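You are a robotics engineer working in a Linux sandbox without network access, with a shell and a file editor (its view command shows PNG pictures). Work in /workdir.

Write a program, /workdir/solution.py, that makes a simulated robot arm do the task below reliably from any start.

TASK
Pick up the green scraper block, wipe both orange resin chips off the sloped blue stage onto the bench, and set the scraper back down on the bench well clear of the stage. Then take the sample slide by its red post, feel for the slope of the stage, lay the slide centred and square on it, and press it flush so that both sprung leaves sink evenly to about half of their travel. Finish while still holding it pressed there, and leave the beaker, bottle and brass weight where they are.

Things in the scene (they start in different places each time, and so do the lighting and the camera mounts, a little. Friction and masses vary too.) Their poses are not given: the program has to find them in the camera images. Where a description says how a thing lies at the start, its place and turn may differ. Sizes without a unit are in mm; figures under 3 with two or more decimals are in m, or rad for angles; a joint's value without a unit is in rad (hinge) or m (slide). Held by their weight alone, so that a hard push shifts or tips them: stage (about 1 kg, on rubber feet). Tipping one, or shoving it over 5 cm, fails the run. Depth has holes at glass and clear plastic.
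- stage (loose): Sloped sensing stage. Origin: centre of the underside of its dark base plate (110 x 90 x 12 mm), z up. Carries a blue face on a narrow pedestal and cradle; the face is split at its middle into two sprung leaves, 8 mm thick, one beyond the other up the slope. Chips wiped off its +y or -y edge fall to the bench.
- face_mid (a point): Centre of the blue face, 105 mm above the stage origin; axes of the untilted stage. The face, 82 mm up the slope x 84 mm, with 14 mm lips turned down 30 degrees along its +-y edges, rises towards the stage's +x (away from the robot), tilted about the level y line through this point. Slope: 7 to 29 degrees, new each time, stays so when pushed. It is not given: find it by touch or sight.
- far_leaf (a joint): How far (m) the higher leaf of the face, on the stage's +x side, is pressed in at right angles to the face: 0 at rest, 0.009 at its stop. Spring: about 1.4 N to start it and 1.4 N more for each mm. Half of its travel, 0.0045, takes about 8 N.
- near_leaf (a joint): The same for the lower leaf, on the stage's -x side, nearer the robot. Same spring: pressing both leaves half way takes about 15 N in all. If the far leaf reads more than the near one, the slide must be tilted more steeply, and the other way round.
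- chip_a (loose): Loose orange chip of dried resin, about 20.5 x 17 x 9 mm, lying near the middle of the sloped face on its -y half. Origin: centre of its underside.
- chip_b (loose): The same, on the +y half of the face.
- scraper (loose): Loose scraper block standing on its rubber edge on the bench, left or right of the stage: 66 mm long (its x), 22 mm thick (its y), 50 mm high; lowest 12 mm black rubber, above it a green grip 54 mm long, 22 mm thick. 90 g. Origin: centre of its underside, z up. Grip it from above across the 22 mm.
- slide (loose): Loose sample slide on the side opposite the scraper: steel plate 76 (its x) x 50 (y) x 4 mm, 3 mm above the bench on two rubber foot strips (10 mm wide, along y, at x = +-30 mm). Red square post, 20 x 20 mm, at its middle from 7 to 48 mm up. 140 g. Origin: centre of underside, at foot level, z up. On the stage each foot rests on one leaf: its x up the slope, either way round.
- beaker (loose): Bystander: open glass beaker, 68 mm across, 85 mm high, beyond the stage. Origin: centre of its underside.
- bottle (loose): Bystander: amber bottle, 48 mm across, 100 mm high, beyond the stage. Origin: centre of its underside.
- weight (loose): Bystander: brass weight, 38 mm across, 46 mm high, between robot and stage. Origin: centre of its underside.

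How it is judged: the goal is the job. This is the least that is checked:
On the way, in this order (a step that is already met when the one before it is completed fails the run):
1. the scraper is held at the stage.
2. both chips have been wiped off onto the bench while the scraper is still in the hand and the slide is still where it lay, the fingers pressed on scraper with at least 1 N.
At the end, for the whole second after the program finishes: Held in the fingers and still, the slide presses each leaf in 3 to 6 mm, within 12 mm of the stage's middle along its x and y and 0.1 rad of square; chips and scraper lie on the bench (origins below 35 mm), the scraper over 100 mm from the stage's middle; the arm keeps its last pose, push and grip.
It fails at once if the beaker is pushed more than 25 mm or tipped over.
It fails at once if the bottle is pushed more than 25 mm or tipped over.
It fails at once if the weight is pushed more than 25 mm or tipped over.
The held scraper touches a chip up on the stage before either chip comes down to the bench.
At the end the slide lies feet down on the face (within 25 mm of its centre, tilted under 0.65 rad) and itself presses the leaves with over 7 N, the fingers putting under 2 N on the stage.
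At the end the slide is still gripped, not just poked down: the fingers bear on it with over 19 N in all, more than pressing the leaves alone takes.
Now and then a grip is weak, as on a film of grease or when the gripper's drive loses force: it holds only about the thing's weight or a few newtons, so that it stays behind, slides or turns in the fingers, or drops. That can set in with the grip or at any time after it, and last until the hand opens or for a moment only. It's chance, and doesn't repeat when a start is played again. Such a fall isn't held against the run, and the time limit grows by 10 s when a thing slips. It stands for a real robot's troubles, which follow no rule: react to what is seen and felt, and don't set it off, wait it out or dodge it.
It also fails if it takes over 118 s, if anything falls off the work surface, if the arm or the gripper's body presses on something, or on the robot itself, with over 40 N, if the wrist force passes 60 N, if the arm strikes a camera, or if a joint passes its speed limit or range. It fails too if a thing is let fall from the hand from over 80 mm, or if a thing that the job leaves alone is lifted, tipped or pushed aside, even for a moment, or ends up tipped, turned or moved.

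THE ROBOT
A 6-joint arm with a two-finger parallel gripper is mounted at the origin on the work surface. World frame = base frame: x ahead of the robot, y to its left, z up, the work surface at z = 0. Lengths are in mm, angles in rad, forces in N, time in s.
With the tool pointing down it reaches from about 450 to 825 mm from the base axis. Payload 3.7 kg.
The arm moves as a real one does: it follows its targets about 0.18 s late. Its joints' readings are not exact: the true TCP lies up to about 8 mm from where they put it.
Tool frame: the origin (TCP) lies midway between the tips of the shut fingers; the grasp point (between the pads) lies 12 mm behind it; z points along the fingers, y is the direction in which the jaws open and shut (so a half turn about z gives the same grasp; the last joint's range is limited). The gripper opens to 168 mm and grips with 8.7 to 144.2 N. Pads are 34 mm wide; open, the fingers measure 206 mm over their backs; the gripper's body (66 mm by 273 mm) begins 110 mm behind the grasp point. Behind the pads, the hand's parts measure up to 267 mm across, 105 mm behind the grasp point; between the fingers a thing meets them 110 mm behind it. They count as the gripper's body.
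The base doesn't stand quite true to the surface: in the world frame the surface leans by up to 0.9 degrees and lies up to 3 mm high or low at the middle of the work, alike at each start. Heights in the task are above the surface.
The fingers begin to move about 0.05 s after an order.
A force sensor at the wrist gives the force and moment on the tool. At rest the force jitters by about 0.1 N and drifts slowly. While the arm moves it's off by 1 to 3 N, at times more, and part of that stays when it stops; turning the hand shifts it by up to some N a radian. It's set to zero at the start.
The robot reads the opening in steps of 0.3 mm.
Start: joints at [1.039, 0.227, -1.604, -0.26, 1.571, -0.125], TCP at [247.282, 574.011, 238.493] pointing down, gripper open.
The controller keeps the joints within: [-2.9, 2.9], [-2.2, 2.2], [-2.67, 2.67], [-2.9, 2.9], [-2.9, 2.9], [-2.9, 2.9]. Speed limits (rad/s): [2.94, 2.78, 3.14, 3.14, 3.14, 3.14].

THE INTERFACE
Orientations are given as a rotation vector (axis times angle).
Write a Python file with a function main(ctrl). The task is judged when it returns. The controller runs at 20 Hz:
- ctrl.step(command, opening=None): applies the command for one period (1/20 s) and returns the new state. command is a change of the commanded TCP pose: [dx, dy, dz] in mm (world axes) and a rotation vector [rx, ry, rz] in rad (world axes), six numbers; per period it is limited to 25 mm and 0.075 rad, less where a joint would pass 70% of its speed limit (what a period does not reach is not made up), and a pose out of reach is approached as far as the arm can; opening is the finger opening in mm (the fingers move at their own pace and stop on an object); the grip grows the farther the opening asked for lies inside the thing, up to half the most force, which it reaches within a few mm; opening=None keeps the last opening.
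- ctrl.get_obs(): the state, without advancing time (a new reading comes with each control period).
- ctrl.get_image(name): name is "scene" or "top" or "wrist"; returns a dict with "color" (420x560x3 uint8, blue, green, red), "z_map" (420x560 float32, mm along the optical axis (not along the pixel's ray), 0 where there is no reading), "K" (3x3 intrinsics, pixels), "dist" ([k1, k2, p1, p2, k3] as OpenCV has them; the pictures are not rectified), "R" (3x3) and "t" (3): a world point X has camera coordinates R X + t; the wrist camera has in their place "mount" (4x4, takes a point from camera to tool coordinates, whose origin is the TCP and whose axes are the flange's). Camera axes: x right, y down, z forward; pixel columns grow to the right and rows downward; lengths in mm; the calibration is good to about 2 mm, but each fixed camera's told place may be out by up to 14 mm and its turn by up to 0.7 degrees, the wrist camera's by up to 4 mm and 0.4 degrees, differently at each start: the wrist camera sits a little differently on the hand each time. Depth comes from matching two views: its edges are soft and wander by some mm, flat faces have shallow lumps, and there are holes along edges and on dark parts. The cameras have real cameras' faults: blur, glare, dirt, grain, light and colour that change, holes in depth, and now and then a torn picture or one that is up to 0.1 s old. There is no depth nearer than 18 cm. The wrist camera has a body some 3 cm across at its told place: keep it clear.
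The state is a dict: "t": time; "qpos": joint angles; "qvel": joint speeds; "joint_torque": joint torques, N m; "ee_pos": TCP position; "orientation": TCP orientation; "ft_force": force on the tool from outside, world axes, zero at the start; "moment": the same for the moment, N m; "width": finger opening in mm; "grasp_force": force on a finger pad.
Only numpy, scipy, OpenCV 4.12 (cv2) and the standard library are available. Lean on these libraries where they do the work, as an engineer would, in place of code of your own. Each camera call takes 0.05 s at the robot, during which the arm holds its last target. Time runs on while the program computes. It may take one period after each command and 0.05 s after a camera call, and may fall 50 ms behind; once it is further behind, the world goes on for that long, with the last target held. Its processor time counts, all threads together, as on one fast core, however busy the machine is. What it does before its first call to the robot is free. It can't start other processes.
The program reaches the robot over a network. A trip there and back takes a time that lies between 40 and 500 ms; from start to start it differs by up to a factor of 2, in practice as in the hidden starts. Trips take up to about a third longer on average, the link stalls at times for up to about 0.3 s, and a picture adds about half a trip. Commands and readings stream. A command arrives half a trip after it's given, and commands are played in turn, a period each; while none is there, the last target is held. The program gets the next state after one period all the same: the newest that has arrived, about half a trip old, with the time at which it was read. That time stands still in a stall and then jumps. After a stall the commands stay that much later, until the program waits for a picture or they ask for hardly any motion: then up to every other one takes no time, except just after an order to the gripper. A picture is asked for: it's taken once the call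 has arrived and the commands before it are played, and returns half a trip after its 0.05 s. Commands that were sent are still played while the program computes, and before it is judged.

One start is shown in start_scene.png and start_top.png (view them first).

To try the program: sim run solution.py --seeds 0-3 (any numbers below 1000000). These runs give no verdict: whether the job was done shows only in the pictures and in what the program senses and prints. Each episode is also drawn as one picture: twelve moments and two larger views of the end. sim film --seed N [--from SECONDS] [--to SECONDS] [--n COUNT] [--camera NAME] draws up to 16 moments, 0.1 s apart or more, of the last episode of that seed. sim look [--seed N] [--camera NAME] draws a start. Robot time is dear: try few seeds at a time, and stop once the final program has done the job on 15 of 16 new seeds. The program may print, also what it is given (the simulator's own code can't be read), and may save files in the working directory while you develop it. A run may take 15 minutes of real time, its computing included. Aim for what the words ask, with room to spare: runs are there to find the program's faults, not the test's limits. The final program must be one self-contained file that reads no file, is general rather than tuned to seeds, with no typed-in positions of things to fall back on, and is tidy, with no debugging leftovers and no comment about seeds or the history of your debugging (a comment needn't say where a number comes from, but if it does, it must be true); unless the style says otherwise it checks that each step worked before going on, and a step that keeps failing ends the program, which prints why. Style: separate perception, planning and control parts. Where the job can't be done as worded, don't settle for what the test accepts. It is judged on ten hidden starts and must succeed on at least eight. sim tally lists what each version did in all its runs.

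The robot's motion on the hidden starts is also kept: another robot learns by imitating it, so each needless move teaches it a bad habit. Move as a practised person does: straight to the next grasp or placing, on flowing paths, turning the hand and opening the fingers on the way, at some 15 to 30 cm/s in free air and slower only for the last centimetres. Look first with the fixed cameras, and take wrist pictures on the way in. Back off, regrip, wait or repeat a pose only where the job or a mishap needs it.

```bash
cd /workdir; ls -la; sim --help; nproc; python3 -V
```

View /workdir/start_scene.png

View /workdir/start_top.png

```text
total 700
drwxr-xr-x  3 agent agent   4096 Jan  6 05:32 .
drwxr-xr-x 23 root  root    4096 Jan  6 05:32 ..
drwxr-xr-x  2 agent agent   4096 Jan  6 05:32 pics
-rw-r--r--  1 agent agent 482176 Jan  1  1970 start_scene.png
-rw-r--r--  1 agent agent 217408 Jan  1  1970 start_top.png
usage: sim [-h] {run,look,film,tally} ...

positional arguments:
  {run,look,film,tally}

options:
  -h, --help            show this help message and exit
4
Python 3.13.15
```

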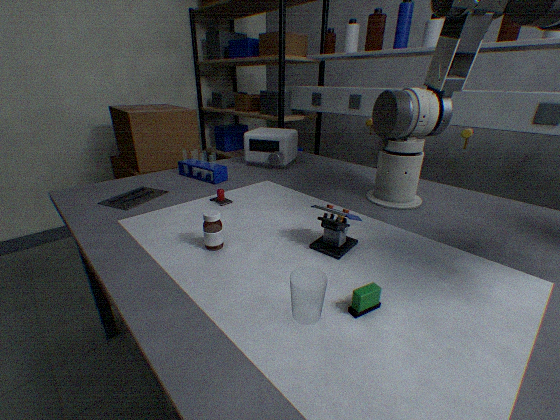

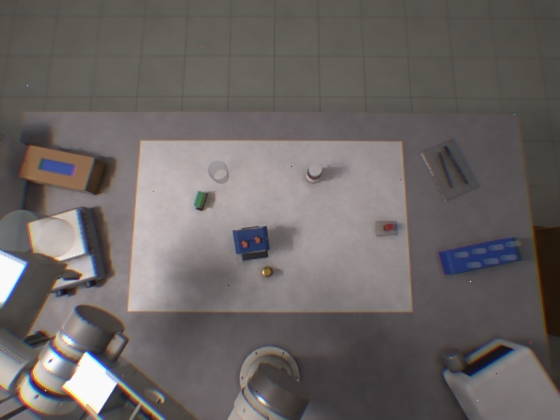

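```bash
cd /workdir; for c in run look film tally; do sim $c --help; done; ls pics; python3 -c "import numpy,scipy,cv2;print(numpy.__version__,scipy.__version__,cv2.__version__)"; python3 -c "import matplotlib; print('mpl')"; sim tally
```

```bash
cd /workdir; sim look --seed 1 --camera wrist; sim look --seed 1; ls pics
```

```text
usage: sim run [-h] [--seeds SEEDS] [--film] program

positional arguments:
  program

options:
  -h, --help     show this help message and exit
  --seeds SEEDS
  --film
usage: sim look [-h] [--seed SEED] [--camera CAMERA]

options:
  -h, --help       show this help message and exit
  --seed SEED
  --camera CAMERA
usage: sim film [-h] [--seed SEED] [--from START] [--to STOP] [--n N]
                [--camera CAMERA]

options:
  -h, --help       show this help message and exit
  --seed SEED
  --from START
  --to STOP
  --n N
  --camera CAMERA
usage: sim tally [-h] [program]

positional arguments:
  program

options:
  -h, --help  show this help message and exit
2.3.5 1.16.1 4.12.0
no runs yet
Traceback (most recent call last):
  File "<string>", line 1, in <module>
    import matplotlib; print('mpl')
    ^^^^^^^^^^^^^^^^^
ModuleNotFoundError: No module named 'matplotlib'
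```

```text
picture: /workdir/pics/look_1.png
picture: /workdir/pics/look_2.png
look_1.png
look_2.png
```

View /workdir/pics/look_1.png

View /workdir/pics/look_2.png

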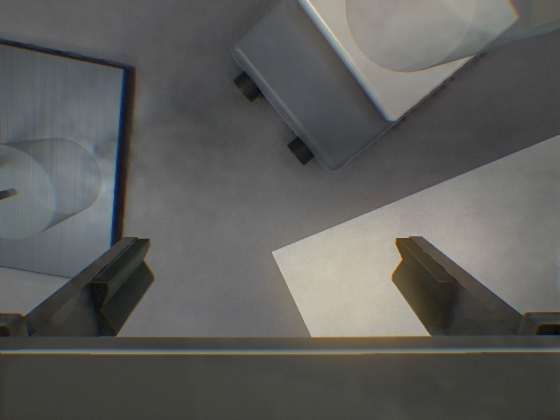

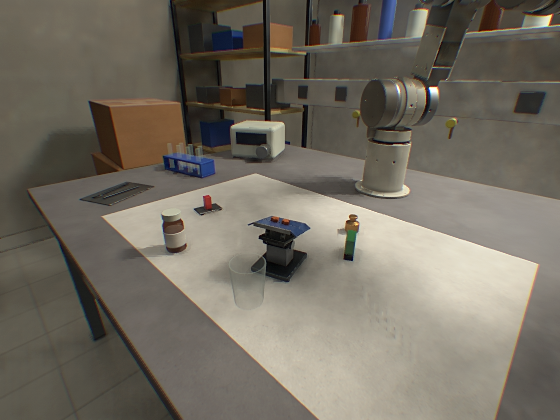

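```bash
cd /workdir; mkdir -p data dev; cat > dev/probe0.py <<'E'
import numpy as np, pickle, time, os
def main(ctrl):
    o=ctrl.get_obs(); print(o)
    d={'obs':o}
    for n in ('top','scene','wrist'):
        d[n]=ctrl.get_image(n); print(n, ctrl.get_obs()['t'])
    for n in ('top','scene','wrist'):
        print(n,{k:(np.round(v,3).tolist()) for k,v in d[n].items() if k not in('color','z_map')})
    for i in range(6):
        print(ctrl.step([0]*6)['t'],end=' ')
    pickle.dump(d,open('/workdir/data/p0_%d.pkl'%int(time.time()*1000),'wb'))
E
sim run dev/probe0.py --seeds 0-5; ls data pics
```

```text
seed 0: ran (3.64 s)
  peaks (forces smoothed over 0.04 s; joint_speed as a share of its limit): {'wrist_N': 0.05, 'joint_speed': 0.0}
  printed:
    {'t': 0.0, 'qpos': array([ 1.03890035,  0.22662877, -1.60423403, -0.25952078,  1.57080785,
           -0.12510411]), 'qvel': array([ 0.00095705, -0.0004199 , -0.00061753, -0.00081958, -0.00121535,
            0.00022258]), 'joint_torque': array([-1.54845955e-01, -4.98689565e+01,  3.71005514e+01, -8.82270002e+00,
           -4.03559349e-02,  2.81116732e-03]), 'ee_pos': array([247.19575462, 573.86974752, 238.34618833]), 'orientation': array([ 2.62417993e+00,  1.72679933e+00, -7.77184073e-04]), 'ft_force': array([0., 0., 0.]), 'moment': array([-2.76109733e-05, -3.88495216e-04,  2.35004796e-04]), 'grasp_force': 0.0, 'width': 167.929}
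    top 0.4167
    scene 1.0667
    wrist 1.625
    top {'K': [[343.718, 0.0, 281.565], [0.0, 343.192, 212.781], [0.0, 0.0, 1.0]], 'dist': [-0.054, 0.06, 0.0, 0.001, -0.02], 'R': [[-0.032, -0.999, -0.007], [-0.98, 0.033, -0.197], [0.197, 0.0, -0.98]], 't': [-20.701, 569.298, 1122.956]}
    scene {'K': [[290.617, 0.0, 279.5], [0.0, 290.617, 209.5], [0.0, 0.0, 1.0]], 'dist': [0.002, 0.0, 0.0, 0.0, 0.0], 'R': [[-0.721, 0.693, 0.019], [0.295, 0.332, -0.896], [-0.627, -0.641, -0.443]], 't': [406.244, -74.459, 1126.835]}
    wrist {'K': [[343.84, 0.0, 272.964], [0.0, 342.886, 211.696], [0.0, 0.0, 1.0]], 'dist': [-0.051, 0.055, -0.001, 0.0, -0.018], 'mount': [[-0.002, -0.959, -0.285, 97.677], [1.0, -0.002, -0.001, -3.271], [0.0, -0.285, 0.959, -218.43], [0.0, 0.0, 0.0, 1.0]]}
    1.675 1.7 1.75 1.8 1.9333 1.975 
seed 1: ran (3.54 s)
  peaks (forces smoothed over 0.04 s; joint_speed as a share of its limit): {'wrist_N': 0.05, 'joint_speed': 0.0}
  printed:
    {'t': 0.0, 'qpos': array([ 1.03890226,  0.22663052, -1.60423669, -0.25952268,  1.57080839,
           -0.12509907]), 'qvel': array([-0.00012359,  0.00034188, -0.00038704, -0.00023424,  0.00179173,
            0.0015861 ]), 'joint_torque': array([-1.53275545e-01, -4.98784527e+01,  3.71041356e+01, -8.82162456e+00,
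           -3.23534766e-02,  6.65824159e-03]), 'ee_pos': array([247.19421742, 573.86979957, 238.34409238]), 'orientation': array([ 2.62418211e+00,  1.72679486e+00, -7.81092882e-04]), 'ft_force': array([0., 0., 0.]), 'moment': array([0.00450288, 0.00300175, 0.00169673]), 'grasp_force': 0.0, 'width': 167.929}
    top 0.4
    scene 0.9583
    wrist 1.5083
    top {'K': [[343.718, 0.0, 281.565], [0.0, 343.192, 212.781], [0.0, 0.0, 1.0]], 'dist': [-0.054, 0.06, 0.0, 0.001, -0.02], 'R': [[-0.04, -0.999, -0.019], [-0.978, 0.043, -0.205], [0.206, 0.01, -0.979]], 't': [9.281, 554.583, 1138.234]}
    scene {'K': [[290.617, 0.0, 279.5], [0.0, 290.617, 209.5], [0.0, 0.0, 1.0]], 'dist': [0.002, 0.0, 0.0, 0.0, 0.0], 'R': [[-0.699, 0.715, 0.013], [0.292, 0.302, -0.907], [-0.653, -0.63, -0.42]], 't': [394.13, -90.86, 1111.318]}
    wrist {'K': [[343.84, 0.0, 272.964], [0.0, 342.886, 211.696], [0.0, 0.0, 1.0]], 'dist': [-0.051, 0.055, -0.001, 0.0, -0.018], 'mount': [[-0.002, -0.959, -0.285, 97.678], [1.0, -0.002, -0.001, -3.277], [0.0, -0.285, 0.959, -218.433], [0.0, 0.0, 0.0, 1.0]]}
    1.5417 1.5917 1.6417 1.7833 1.8167 1.8667 
seed 2: ran (3.0 s)
  peaks (forces smoothed over 0.04 s; joint_speed as a share of its limit): {'wrist_N': 0.05, 'joint_speed': 0.0}
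  printed:
    {'t': 0.0, 'qpos': array([ 1.03890482,  0.22663058, -1.60423547, -0.25952096,  1.57080631,
           -0.12509754]), 'qvel': array([-0.00031846, -0.00063379,  0.00194113,  0.00039462,  0.00103453,
           -0.00092648]), 'joint_torque': array([-1.54819939e-01, -4.98848362e+01,  3.71002684e+01, -8.82284439e+00,
           -3.96988258e-02, -5.30206765e-03]), 'ee_pos': array([247.19327591, 573.87005542, 238.34432443]), 'orientation': array([ 2.62417945e+00,  1.72679507e+00, -7.80442008e-04]), 'ft_force': array([0., 0., 0.]), 'moment': array([-6.91243239e-05,  6.54170154e-04,  4.93305430e-04]), 'grasp_force': 0.0, 'width': 167.929}
    top 0.2833
    scene 0.7333
    wrist 1.15
    top {'K': [[343.718, 0.0, 281.565], [0.0, 343.192, 212.781], [0.0, 0.0, 1.0]], 'dist': [-0.054, 0.06, 0.0, 0.001, -0.02], 'R': [[-0.11, -0.994, -0.004], [-0.973, 0.108, -0.205], [0.204, -0.019, -0.979]], 't': [27.531, 574.368, 1148.481]}
    scene {'K': [[290.617, 0.0, 279.5], [0.0, 290.617, 209.5], [0.0, 0.0, 1.0]], 'dist': [0.002, 0.0, 0.0, 0.0, 0.0], 'R': [[-0.723, 0.691, -0.015], [0.306, 0.301, -0.903], [-0.62, -0.657, -0.429]], 't': [426.279, -97.119, 1130.13]}
    wrist {'K': [[343.84, 0.0, 272.964], [0.0, 342.886, 211.696], [0.0, 0.0, 1.0]], 'dist': [-0.051, 0.055, -0.001, 0.0, -0.018], 'mount': [[-0.002, -0.959, -0.285, 97.671], [1.0, -0.002, -0.001, -3.284], [0.0, -0.285, 0.959, -218.437], [0.0, 0.0, 0.0, 1.0]]}
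    1.1917 1.2417 1.275 1.2917 1.3417 1.4583 
seed 3: ran (3.44 s)
  peaks (forces smoothed over 0.04 s; joint_speed as a share of its limit): {'wrist_N': 0.05, 'joint_speed': 0.0}
  printed:
    {'t': 0.0, 'qpos': array([ 1.03890297,  0.22663024, -1.60423737, -0.25952118,  1.57081096,
           -0.12510007]), 'qvel': array([-0.00057581,  0.00084719,  0.00111841,  0.00070569, -0.00022106,
           -0.0005595 ]), 'joint_torque': array([-1.60881082e-01, -4.98955611e+01,  3.70986369e+01, -8.81471981e+00,
           -3.62814997e-02, -1.12407145e-03]), 'ee_pos': array([247.19274673, 573.86976336, 238.3435493 ]), 'orientation': array([ 2.62418185e+00,  1.72679793e+00, -7.85556087e-04]), 'ft_force': array([0., 0., 0.]), 'moment': array([-0.00354487,  0.00055522,  0.00270234]), 'grasp_force': 0.0, 'width': 167.929}
    top 0.4083
    scene 0.9417
    wrist 1.4333
    top {'K': [[343.718, 0.0, 281.565], [0.0, 343.192, 212.781], [0.0, 0.0, 1.0]], 'dist': [-0.054, 0.06, 0.0, 0.001, -0.02], 'R': [[0.023, -1.0, -0.006], [-0.985, -0.022, -0.171], [0.171, 0.01, -0.985]], 't': [-29.923, 545.939, 1165.033]}
    scene {'K': [[290.617, 0.0, 279.5], [0.0, 290.617, 209.5], [0.0, 0.0, 1.0]], 'dist': [0.002, 0.0, 0.0, 0.0, 0.0], 'R': [[-0.717, 0.697, -0.005], [0.304, 0.306, -0.902], [-0.627, -0.648, -0.431]], 't': [423.975, -93.273, 1127.958]}
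    wrist {'K': [[343.84, 0.0, 272.964], [0.0, 342.886, 211.696], [0.0, 0.0, 1.0]], 'dist': [-0.051, 0.055, -0.001, 0.0, -0.018], 'mount': [[-0.002, -0.959, -0.285, 97.677], [1.0, -0.002, -0.001, -3.275], [0.0, -0.285, 0.959, -218.432], [0.0, 0.0, 0.0, 1.0]]}
    1.4833 1.5667 1.6167 1.7 1.75 1.7917 
seed 4: ran (3.93 s)
  peaks (forces smoothed over 0.04 s; joint_speed as a share of its limit): {'wrist_N': 0.05, 'joint_speed': 0.0}
  printed:
    {'t': 0.0, 'qpos': array([ 1.03890271,  0.2266306 , -1.60423601, -0.25951965,  1.57080879,
           -0.1251002 ]), 'qvel': array([ 4.82279448e-06,  4.36449680e-04,  5.02908059e-04, -8.66739155e-04,
           -6.33611172e-04,  5.94300632e-04]), 'joint_torque': array([-1.56082882e-01, -4.98904551e+01,  3.70986045e+01, -8.81997257e+00,
           -4.61752550e-02, -4.04843003e-03]), 'ee_pos': array([247.1935055 , 573.86938502, 238.34371987]), 'orientation': array([ 2.62418015e+00,  1.72679655e+00, -7.84787135e-04]), 'ft_force': array([0., 0., 0.]), 'moment': array([ 0.00062883, -0.00117612,  0.00550369]), 'grasp_force': 0.0, 'width': 167.929}
    top 0.4167
    scene 1.2
    wrist 1.8583
    top {'K': [[343.718, 0.0, 281.565], [0.0, 343.192, 212.781], [0.0, 0.0, 1.0]], 'dist': [-0.054, 0.06, 0.0, 0.001, -0.02], 'R': [[0.084, -0.996, -0.002], [-0.975, -0.082, -0.207], [0.206, 0.019, -0.978]], 't': [-63.993, 554.173, 1137.638]}
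    scene {'K': [[290.617, 0.0, 279.5], [0.0, 290.617, 209.5], [0.0, 0.0, 1.0]], 'dist': [0.002, 0.0, 0.0, 0.0, 0.0], 'R': [[-0.701, 0.713, -0.001], [0.29, 0.285, -0.914], [-0.651, -0.641, -0.407]], 't': [379.829, -63.981, 1154.337]}
    wrist {'K': [[343.84, 0.0, 272.964], [0.0, 342.886, 211.696], [0.0, 0.0, 1.0]], 'dist': [-0.051, 0.055, -0.001, 0.0, -0.018], 'mount': [[-0.002, -0.959, -0.285, 97.68], [1.0, -0.002, -0.001, -3.276], [0.0, -0.285, 0.959, -218.433], [0.0, 0.0, 0.0, 1.0]]}
    1.9083 1.9583 2.0083 2.0583 2.1083 2.1583 
seed 5: ran (3.27 s)
  peaks (forces smoothed over 0.04 s; joint_speed as a share of its limit): {'wrist_N': 0.05, 'joint_speed': 0.0}
  printed:
    {'t': 0.0, 'qpos': array([ 1.03890312,  0.22662858, -1.6042365 , -0.25952408,  1.57080915,
           -0.1251026 ]), 'qvel': array([ 0.00060024,  0.00171564,  0.00018554, -0.00156396,  0.00056927,
            0.00019801]), 'joint_torque': array([-1.55366564e-01, -4.99037278e+01,  3.70913510e+01, -8.81663476e+00,
           -4.81189160e-02,  3.28595131e-03]), 'ee_pos': array([247.19385023, 573.87069778, 238.34572407]), 'orientation': array([ 2.62418019e+00,  1.72680186e+00, -7.76632501e-04]), 'ft_force': array([0., 0., 0.]), 'moment': array([-0.0052967 , -0.00186291, -0.00045188]), 'grasp_force': 0.0, 'width': 167.929}
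    top 0.4667
    scene 0.9417
    wrist 1.375
    top {'K': [[343.718, 0.0, 281.565], [0.0, 343.192, 212.781], [0.0, 0.0, 1.0]], 'dist': [-0.054, 0.06, 0.0, 0.001, -0.02], 'R': [[-0.116, -0.993, -0.007], [-0.974, 0.115, -0.195], [0.195, -0.016, -0.981]], 't': [28.595, 554.136, 1131.009]}
    scene {'K': [[290.617, 0.0, 279.5], [0.0, 290.617, 209.5], [0.0, 0.0, 1.0]], 'dist': [0.002, 0.0, 0.0, 0.0, 0.0], 'R': [[-0.738, 0.674, 0.026], [0.262, 0.322, -0.91], [-0.622, -0.665, -0.414]], 't': [442.054, -46.897, 1114.614]}
    wrist {'K': [[343.84, 0.0, 272.964], [0.0, 342.886, 211.696], [0.0, 0.0, 1.0]], 'dist': [-0.051, 0.055, -0.001, 0.0, -0.018], 'mount': [[-0.002, -0.959, -0.285, 97.671], [1.0, -0.002, -0.001, -3.281], [0.0, -0.285, 0.959, -218.435], [0.0, 0.0, 0.0, 1.0]]}
    1.425 1.475 1.525 1.5917 1.6417 1.6667 
seed 0 drawn, picture: /workdir/pics/film_6_0.png
seed 1 drawn, picture: /workdir/pics/film_6_1.png
seed 2 drawn, picture: /workdir/pics/film_6_2.png
seed 3 drawn, picture: /workdir/pics/film_6_3.png
seed 4 drawn, picture: /workdir/pics/film_6_4.png
seed 5 drawn, picture: /workdir/pics/film_6_5.png
6 run
data:
p0_1799213614704.pkl
p0_1799213615504.pkl
p0_1799213615653.pkl
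p0_1799213615855.pkl
p0_1799213619911.pkl
p0_1799213620757.pkl

pics:
film_6_0.png
film_6_1.png
film_6_2.png
film_6_3.png
film_6_4.png
film_6_5.png
look_1.png
look_2.png
```

```bash
cd /workdir; cat > dev/v0.py <<'E'
import pickle,glob,numpy as np,cv2
rows=[];rows2=[];rows3=[]
for f in sorted(glob.glob('data/p0_*')):
    d=pickle.load(open(f,'rb'))
    t=d['top']; rows.append(cv2.resize(t['color'][130:320,120:430],None,fx=2.5,fy=2.5,interpolation=cv2.INTER_CUBIC))
    z=t['z_map']; v,u=np.mgrid[:420,:560]
    n=cv2.undistortPoints(np.stack([u,v],-1).reshape(-1,1,2).astype(np.float32),t['K'],np.array(t['dist'])).reshape(420,560,2)
    P=np.dstack([n*z[...,None],z]); W=(P-t['t'])@t['R']
    h=cv2.applyColorMap(np.clip((W[...,2]+20)*1.7,0,255).astype(np.uint8),cv2.COLORMAP_TURBO); h[z==0]=0
    rows2.append(cv2.resize(h[130:320,120:430],None,fx=2.5,fy=2.5,interpolation=cv2.INTER_NEAREST))
    rows3.append(cv2.resize(d['scene']['color'][150:340,150:460],None,fx=2.5,fy=2.5,interpolation=cv2.INTER_CUBIC))
g=lambda r:np.vstack([np.hstack(r[i:i+2]) for i in (0,2,4)])
cv2.imwrite('pics/a.png',g(rows));cv2.imwrite('pics/b.png',g(rows2));cv2.imwrite('pics/c.png',g(rows3))
E
python3 dev/v0.py
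```

View /workdir/pics/a.png

View /workdir/pics/b.png

View /workdir/pics/c.png

View /workdir/pics/film_6_0.png

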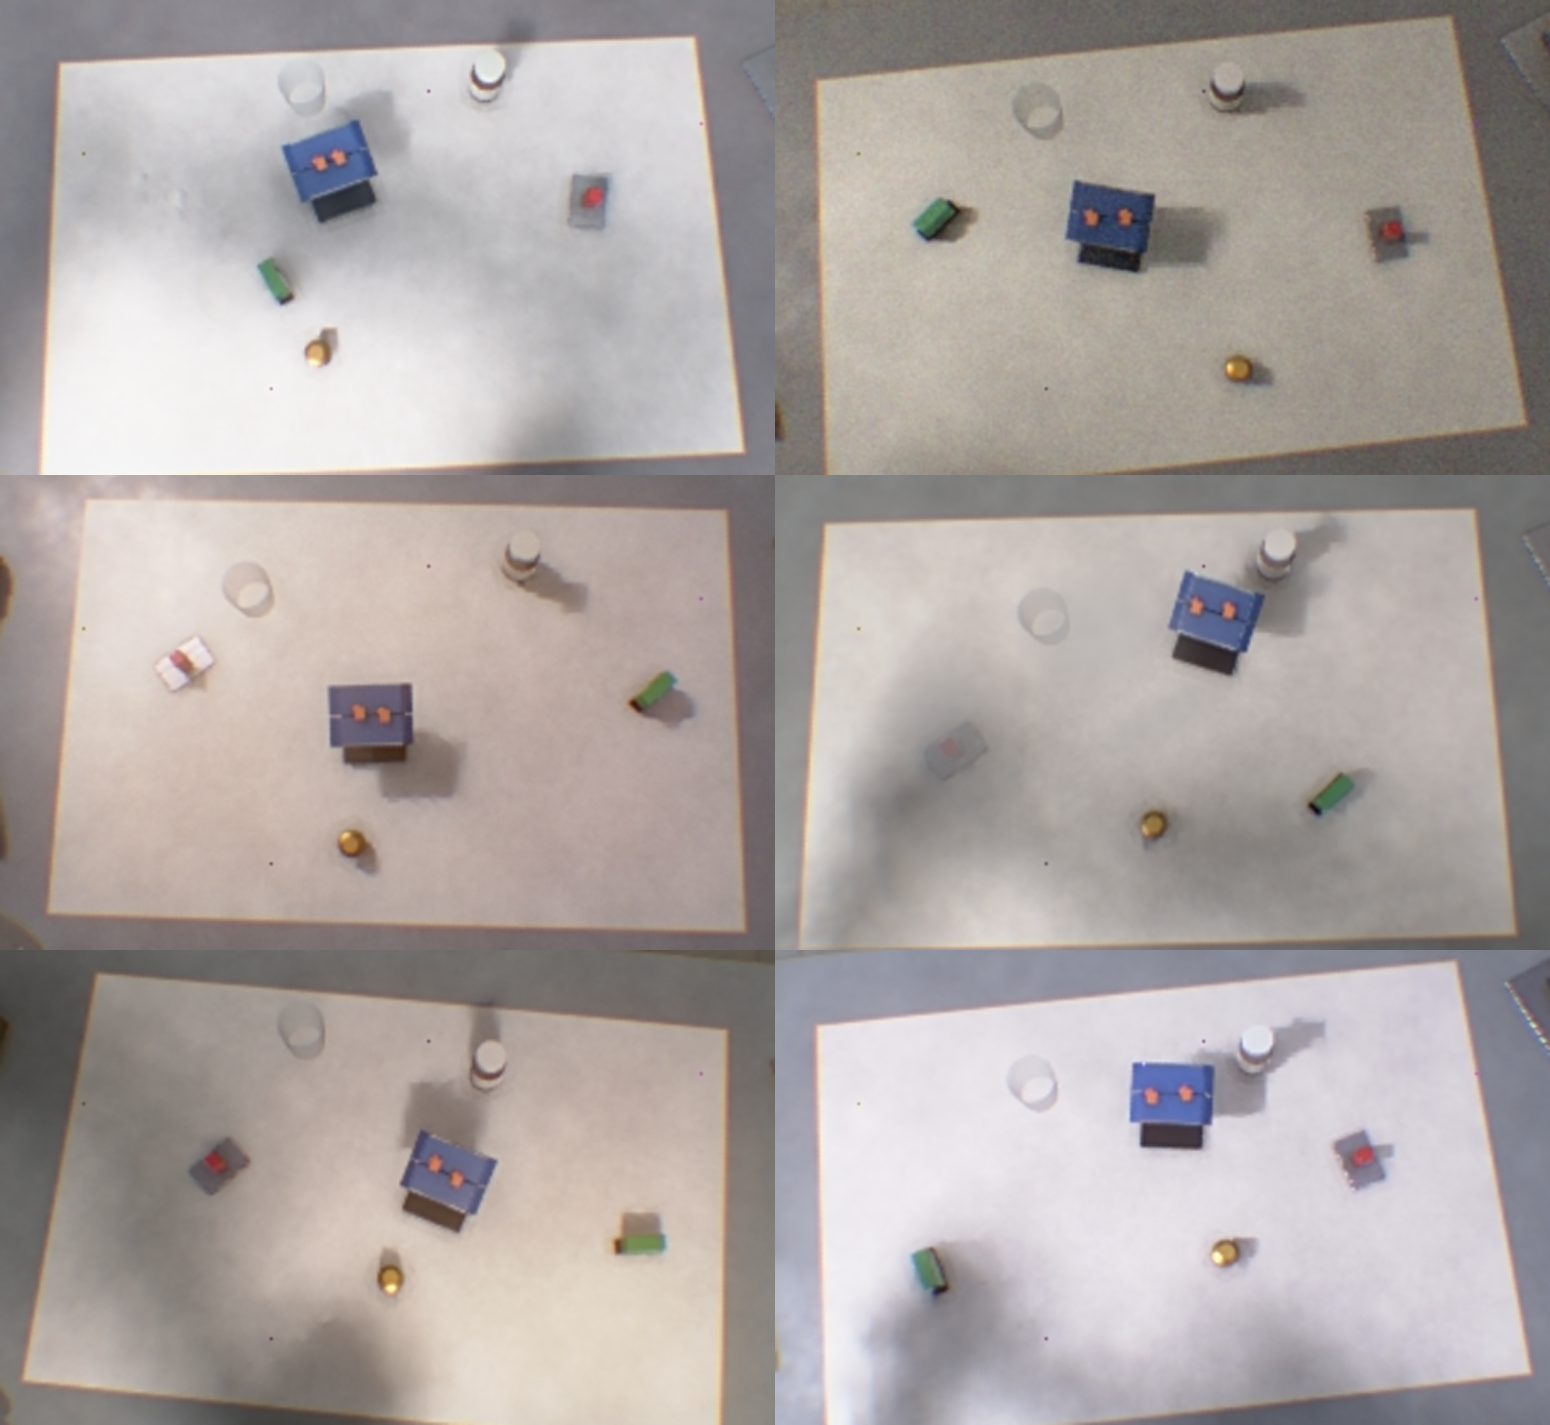

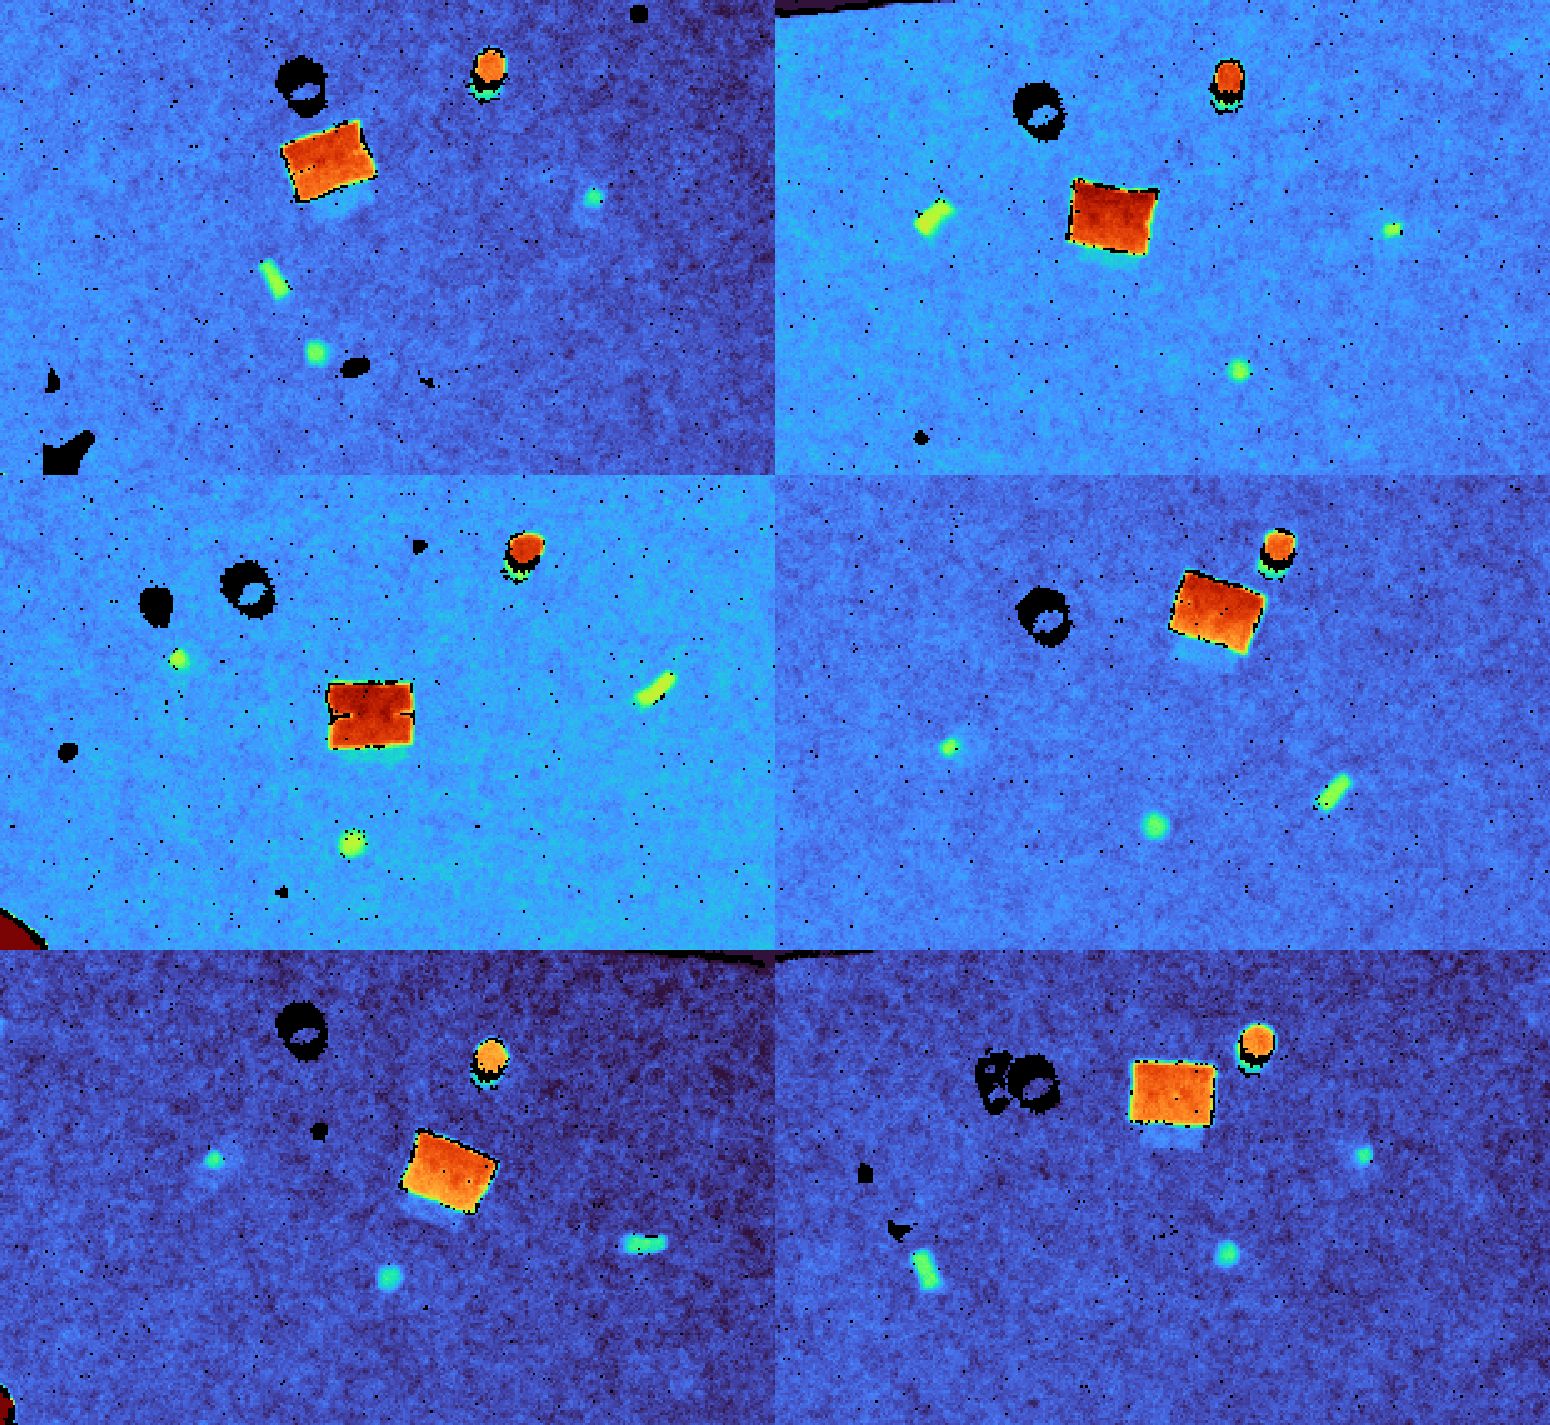

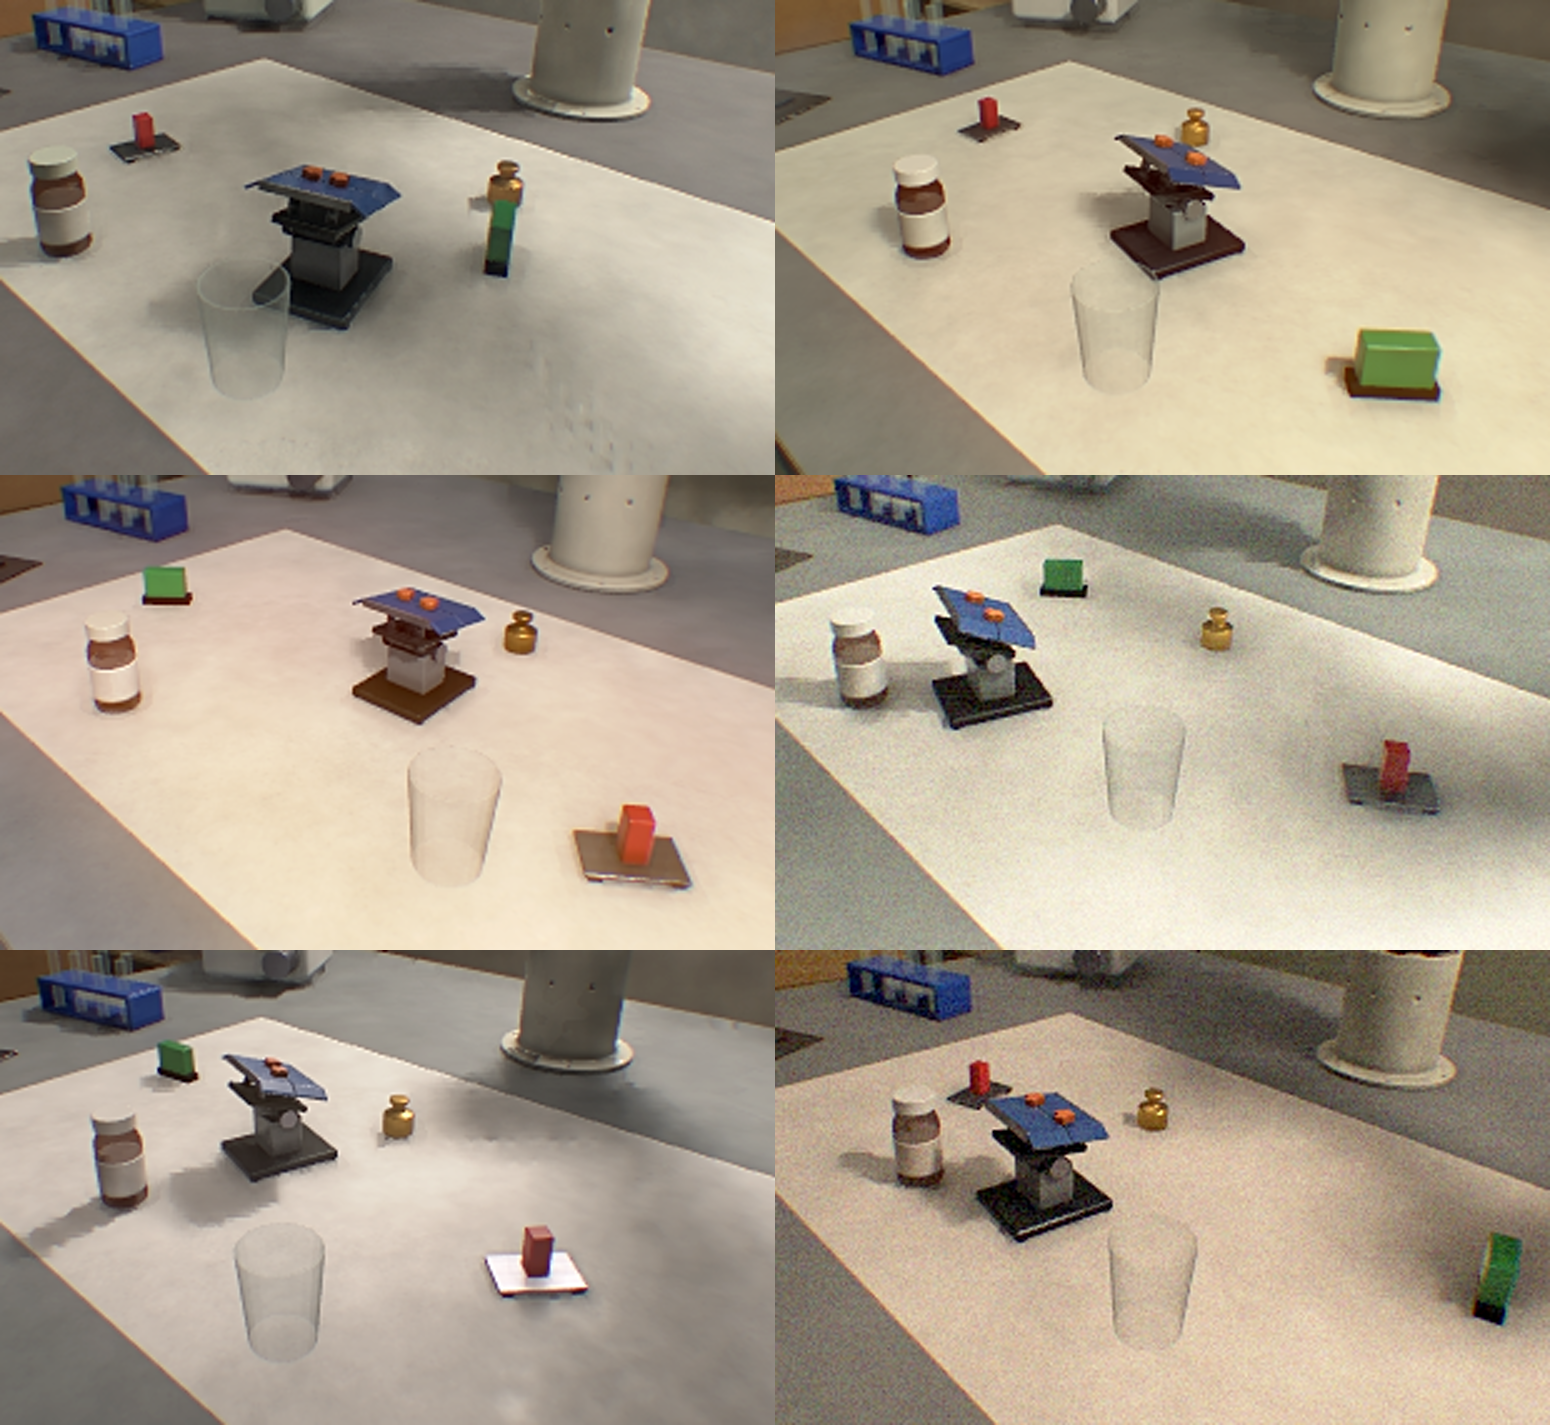

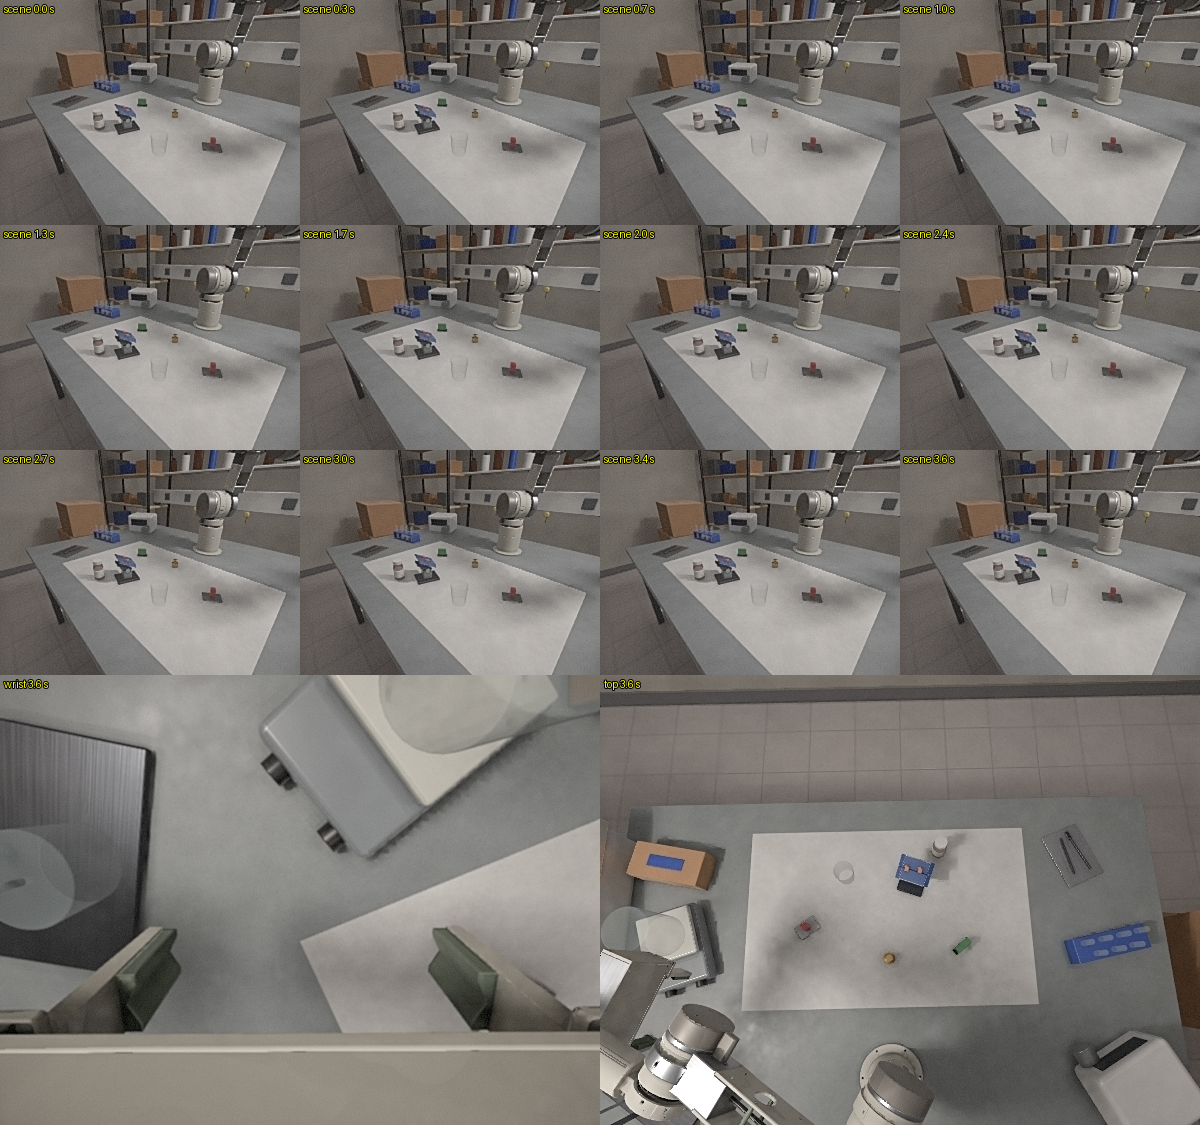

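```bash
cd /workdir; cat > dev/base.py <<'E'
import numpy as np, cv2
from scipy.spatial.transform import Rotation as Rot, Slerp
def rays(img):
    v,u=np.mgrid[:420,:560]
    n=cv2.undistortPoints(np.stack([u,v],-1).reshape(-1,1,2).astype(np.float32),np.array(img['K']),np.array(img['dist'])).reshape(420,560,2)
    return np.dstack([n,np.ones((420,560),np.float32)])
def coarse(img):
    r=rays(img); z=img['z_map']; R=np.array(img['R']); t=np.array(img['t'])
    W=(r*z[...,None]-t)@R
    G=r@R; C=-t@R; F=C+G*(-C[2]/G[...,2:])
    roi=(F[...,0]>330)&(F[...,0]<1000)&(abs(F[...,1])<480)
    P=W[roi&(z>0)][::7]; k=abs(P[:,2]-np.median(P[:,2]))<15
    for i in range(3):
        A=np.c_[P[:,:2],np.ones(len(P))]; c=np.linalg.lstsq(A[k],P[k,2],rcond=None)[0]; k=abs(A@c-P[:,2])<6
    h=W[...,2]-W[...,:2]@c[:2]-c[2]
    col=cv2.GaussianBlur(img['color'].astype(np.float32),(0,0),.8)
    wb=np.median(col[roi],0); col=col/wb
    b,g,rr=col.transpose(2,0,1); s=col.sum(2)+.1
    out={}
    for name,sc,lo,hi,H in (('stage',(b-rr)/s,70,140,105),('scraper',(g-np.maximum(b,rr))/s,15,65,48),('slide',(rr-g-2*np.maximum(g-b,0))/s,15,65,45)):
        sc=sc*(roi&(h>lo)&(h<hi)&(z>0))
        pk=cv2.blur(sc,(3,3)).max()
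        n,l,st,ce=cv2.connectedComponentsWithStats((sc>.4*pk).astype(np.uint8))
        i=1+np.argmax([sc[l==j].sum() for j in range(1,n)])
        g_=G[l==i]; Q=(C+g_*((np.median(W[l==i][:,2])-C[2])/g_[:,2:]))[:,:2]
        (x,y),(a,bb),ang=cv2.minAreaRect(Q.astype(np.float32))
        if a<bb: ang+=90
        if name=='stage': ang+=90
        out[name]=(x,y,np.radians((ang+90)%180-90),pk)
    return out,c
if __name__=='__main__':
    import pickle,glob
    for f in sorted(glob.glob('data/p0_*')):
        o,c=coarse(pickle.load(open(f,'rb'))['top']); print({k:np.round(v,2).tolist() for k,v in o.items()},c.round(3))
E
python3 dev/base.py
```

```text
{'stage': [615.58, 86.58, 0.31, 0.23], 'scraper': [463.84, 170.84, 0.45, 0.1], 'slide': [563.93, -283.1, -0.08, 0.27]} [-0.007  0.015  2.451]
{'stage': [560.46, 61.17, -0.28, 0.26], 'scraper': [601.12, 308.65, -0.94, 0.1], 'slide': [513.08, -330.85, 1.46, 0.3]} [0.000e+00 6.000e-03 7.723e+00]
{'stage': [488.89, 25.68, 0.04, 0.1], 'scraper': [541.82, -369.12, -0.78, 0.12], 'slide': [570.28, 304.86, 0.52, 0.1]} [-6.0000e-03 -4.0000e-03  1.4274e+01]
{'stage': [655.02, -90.29, -0.36, 0.22], 'scraper': [411.11, -239.69, -0.84, 0.12], 'slide': [489.75, 282.26, 0.02, 0.05]} [-0.007  0.006  4.207]
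{'stage': [534.99, -77.34, -0.31, 0.15], 'scraper': [467.33, -358.5, -1.41, 0.08], 'slide': [535.48, 254.73, 0.89, 0.31]} [-0.008  0.005 -4.278]
{'stage': [635.5, -34.65, -0.16, 0.23], 'scraper': [442.93, 324.94, 0.39, 0.09], 'slide': [532.21, -293.35, 1.45, 0.27]} [-5.00e-03  4.00e-03 -4.69e+00]
```

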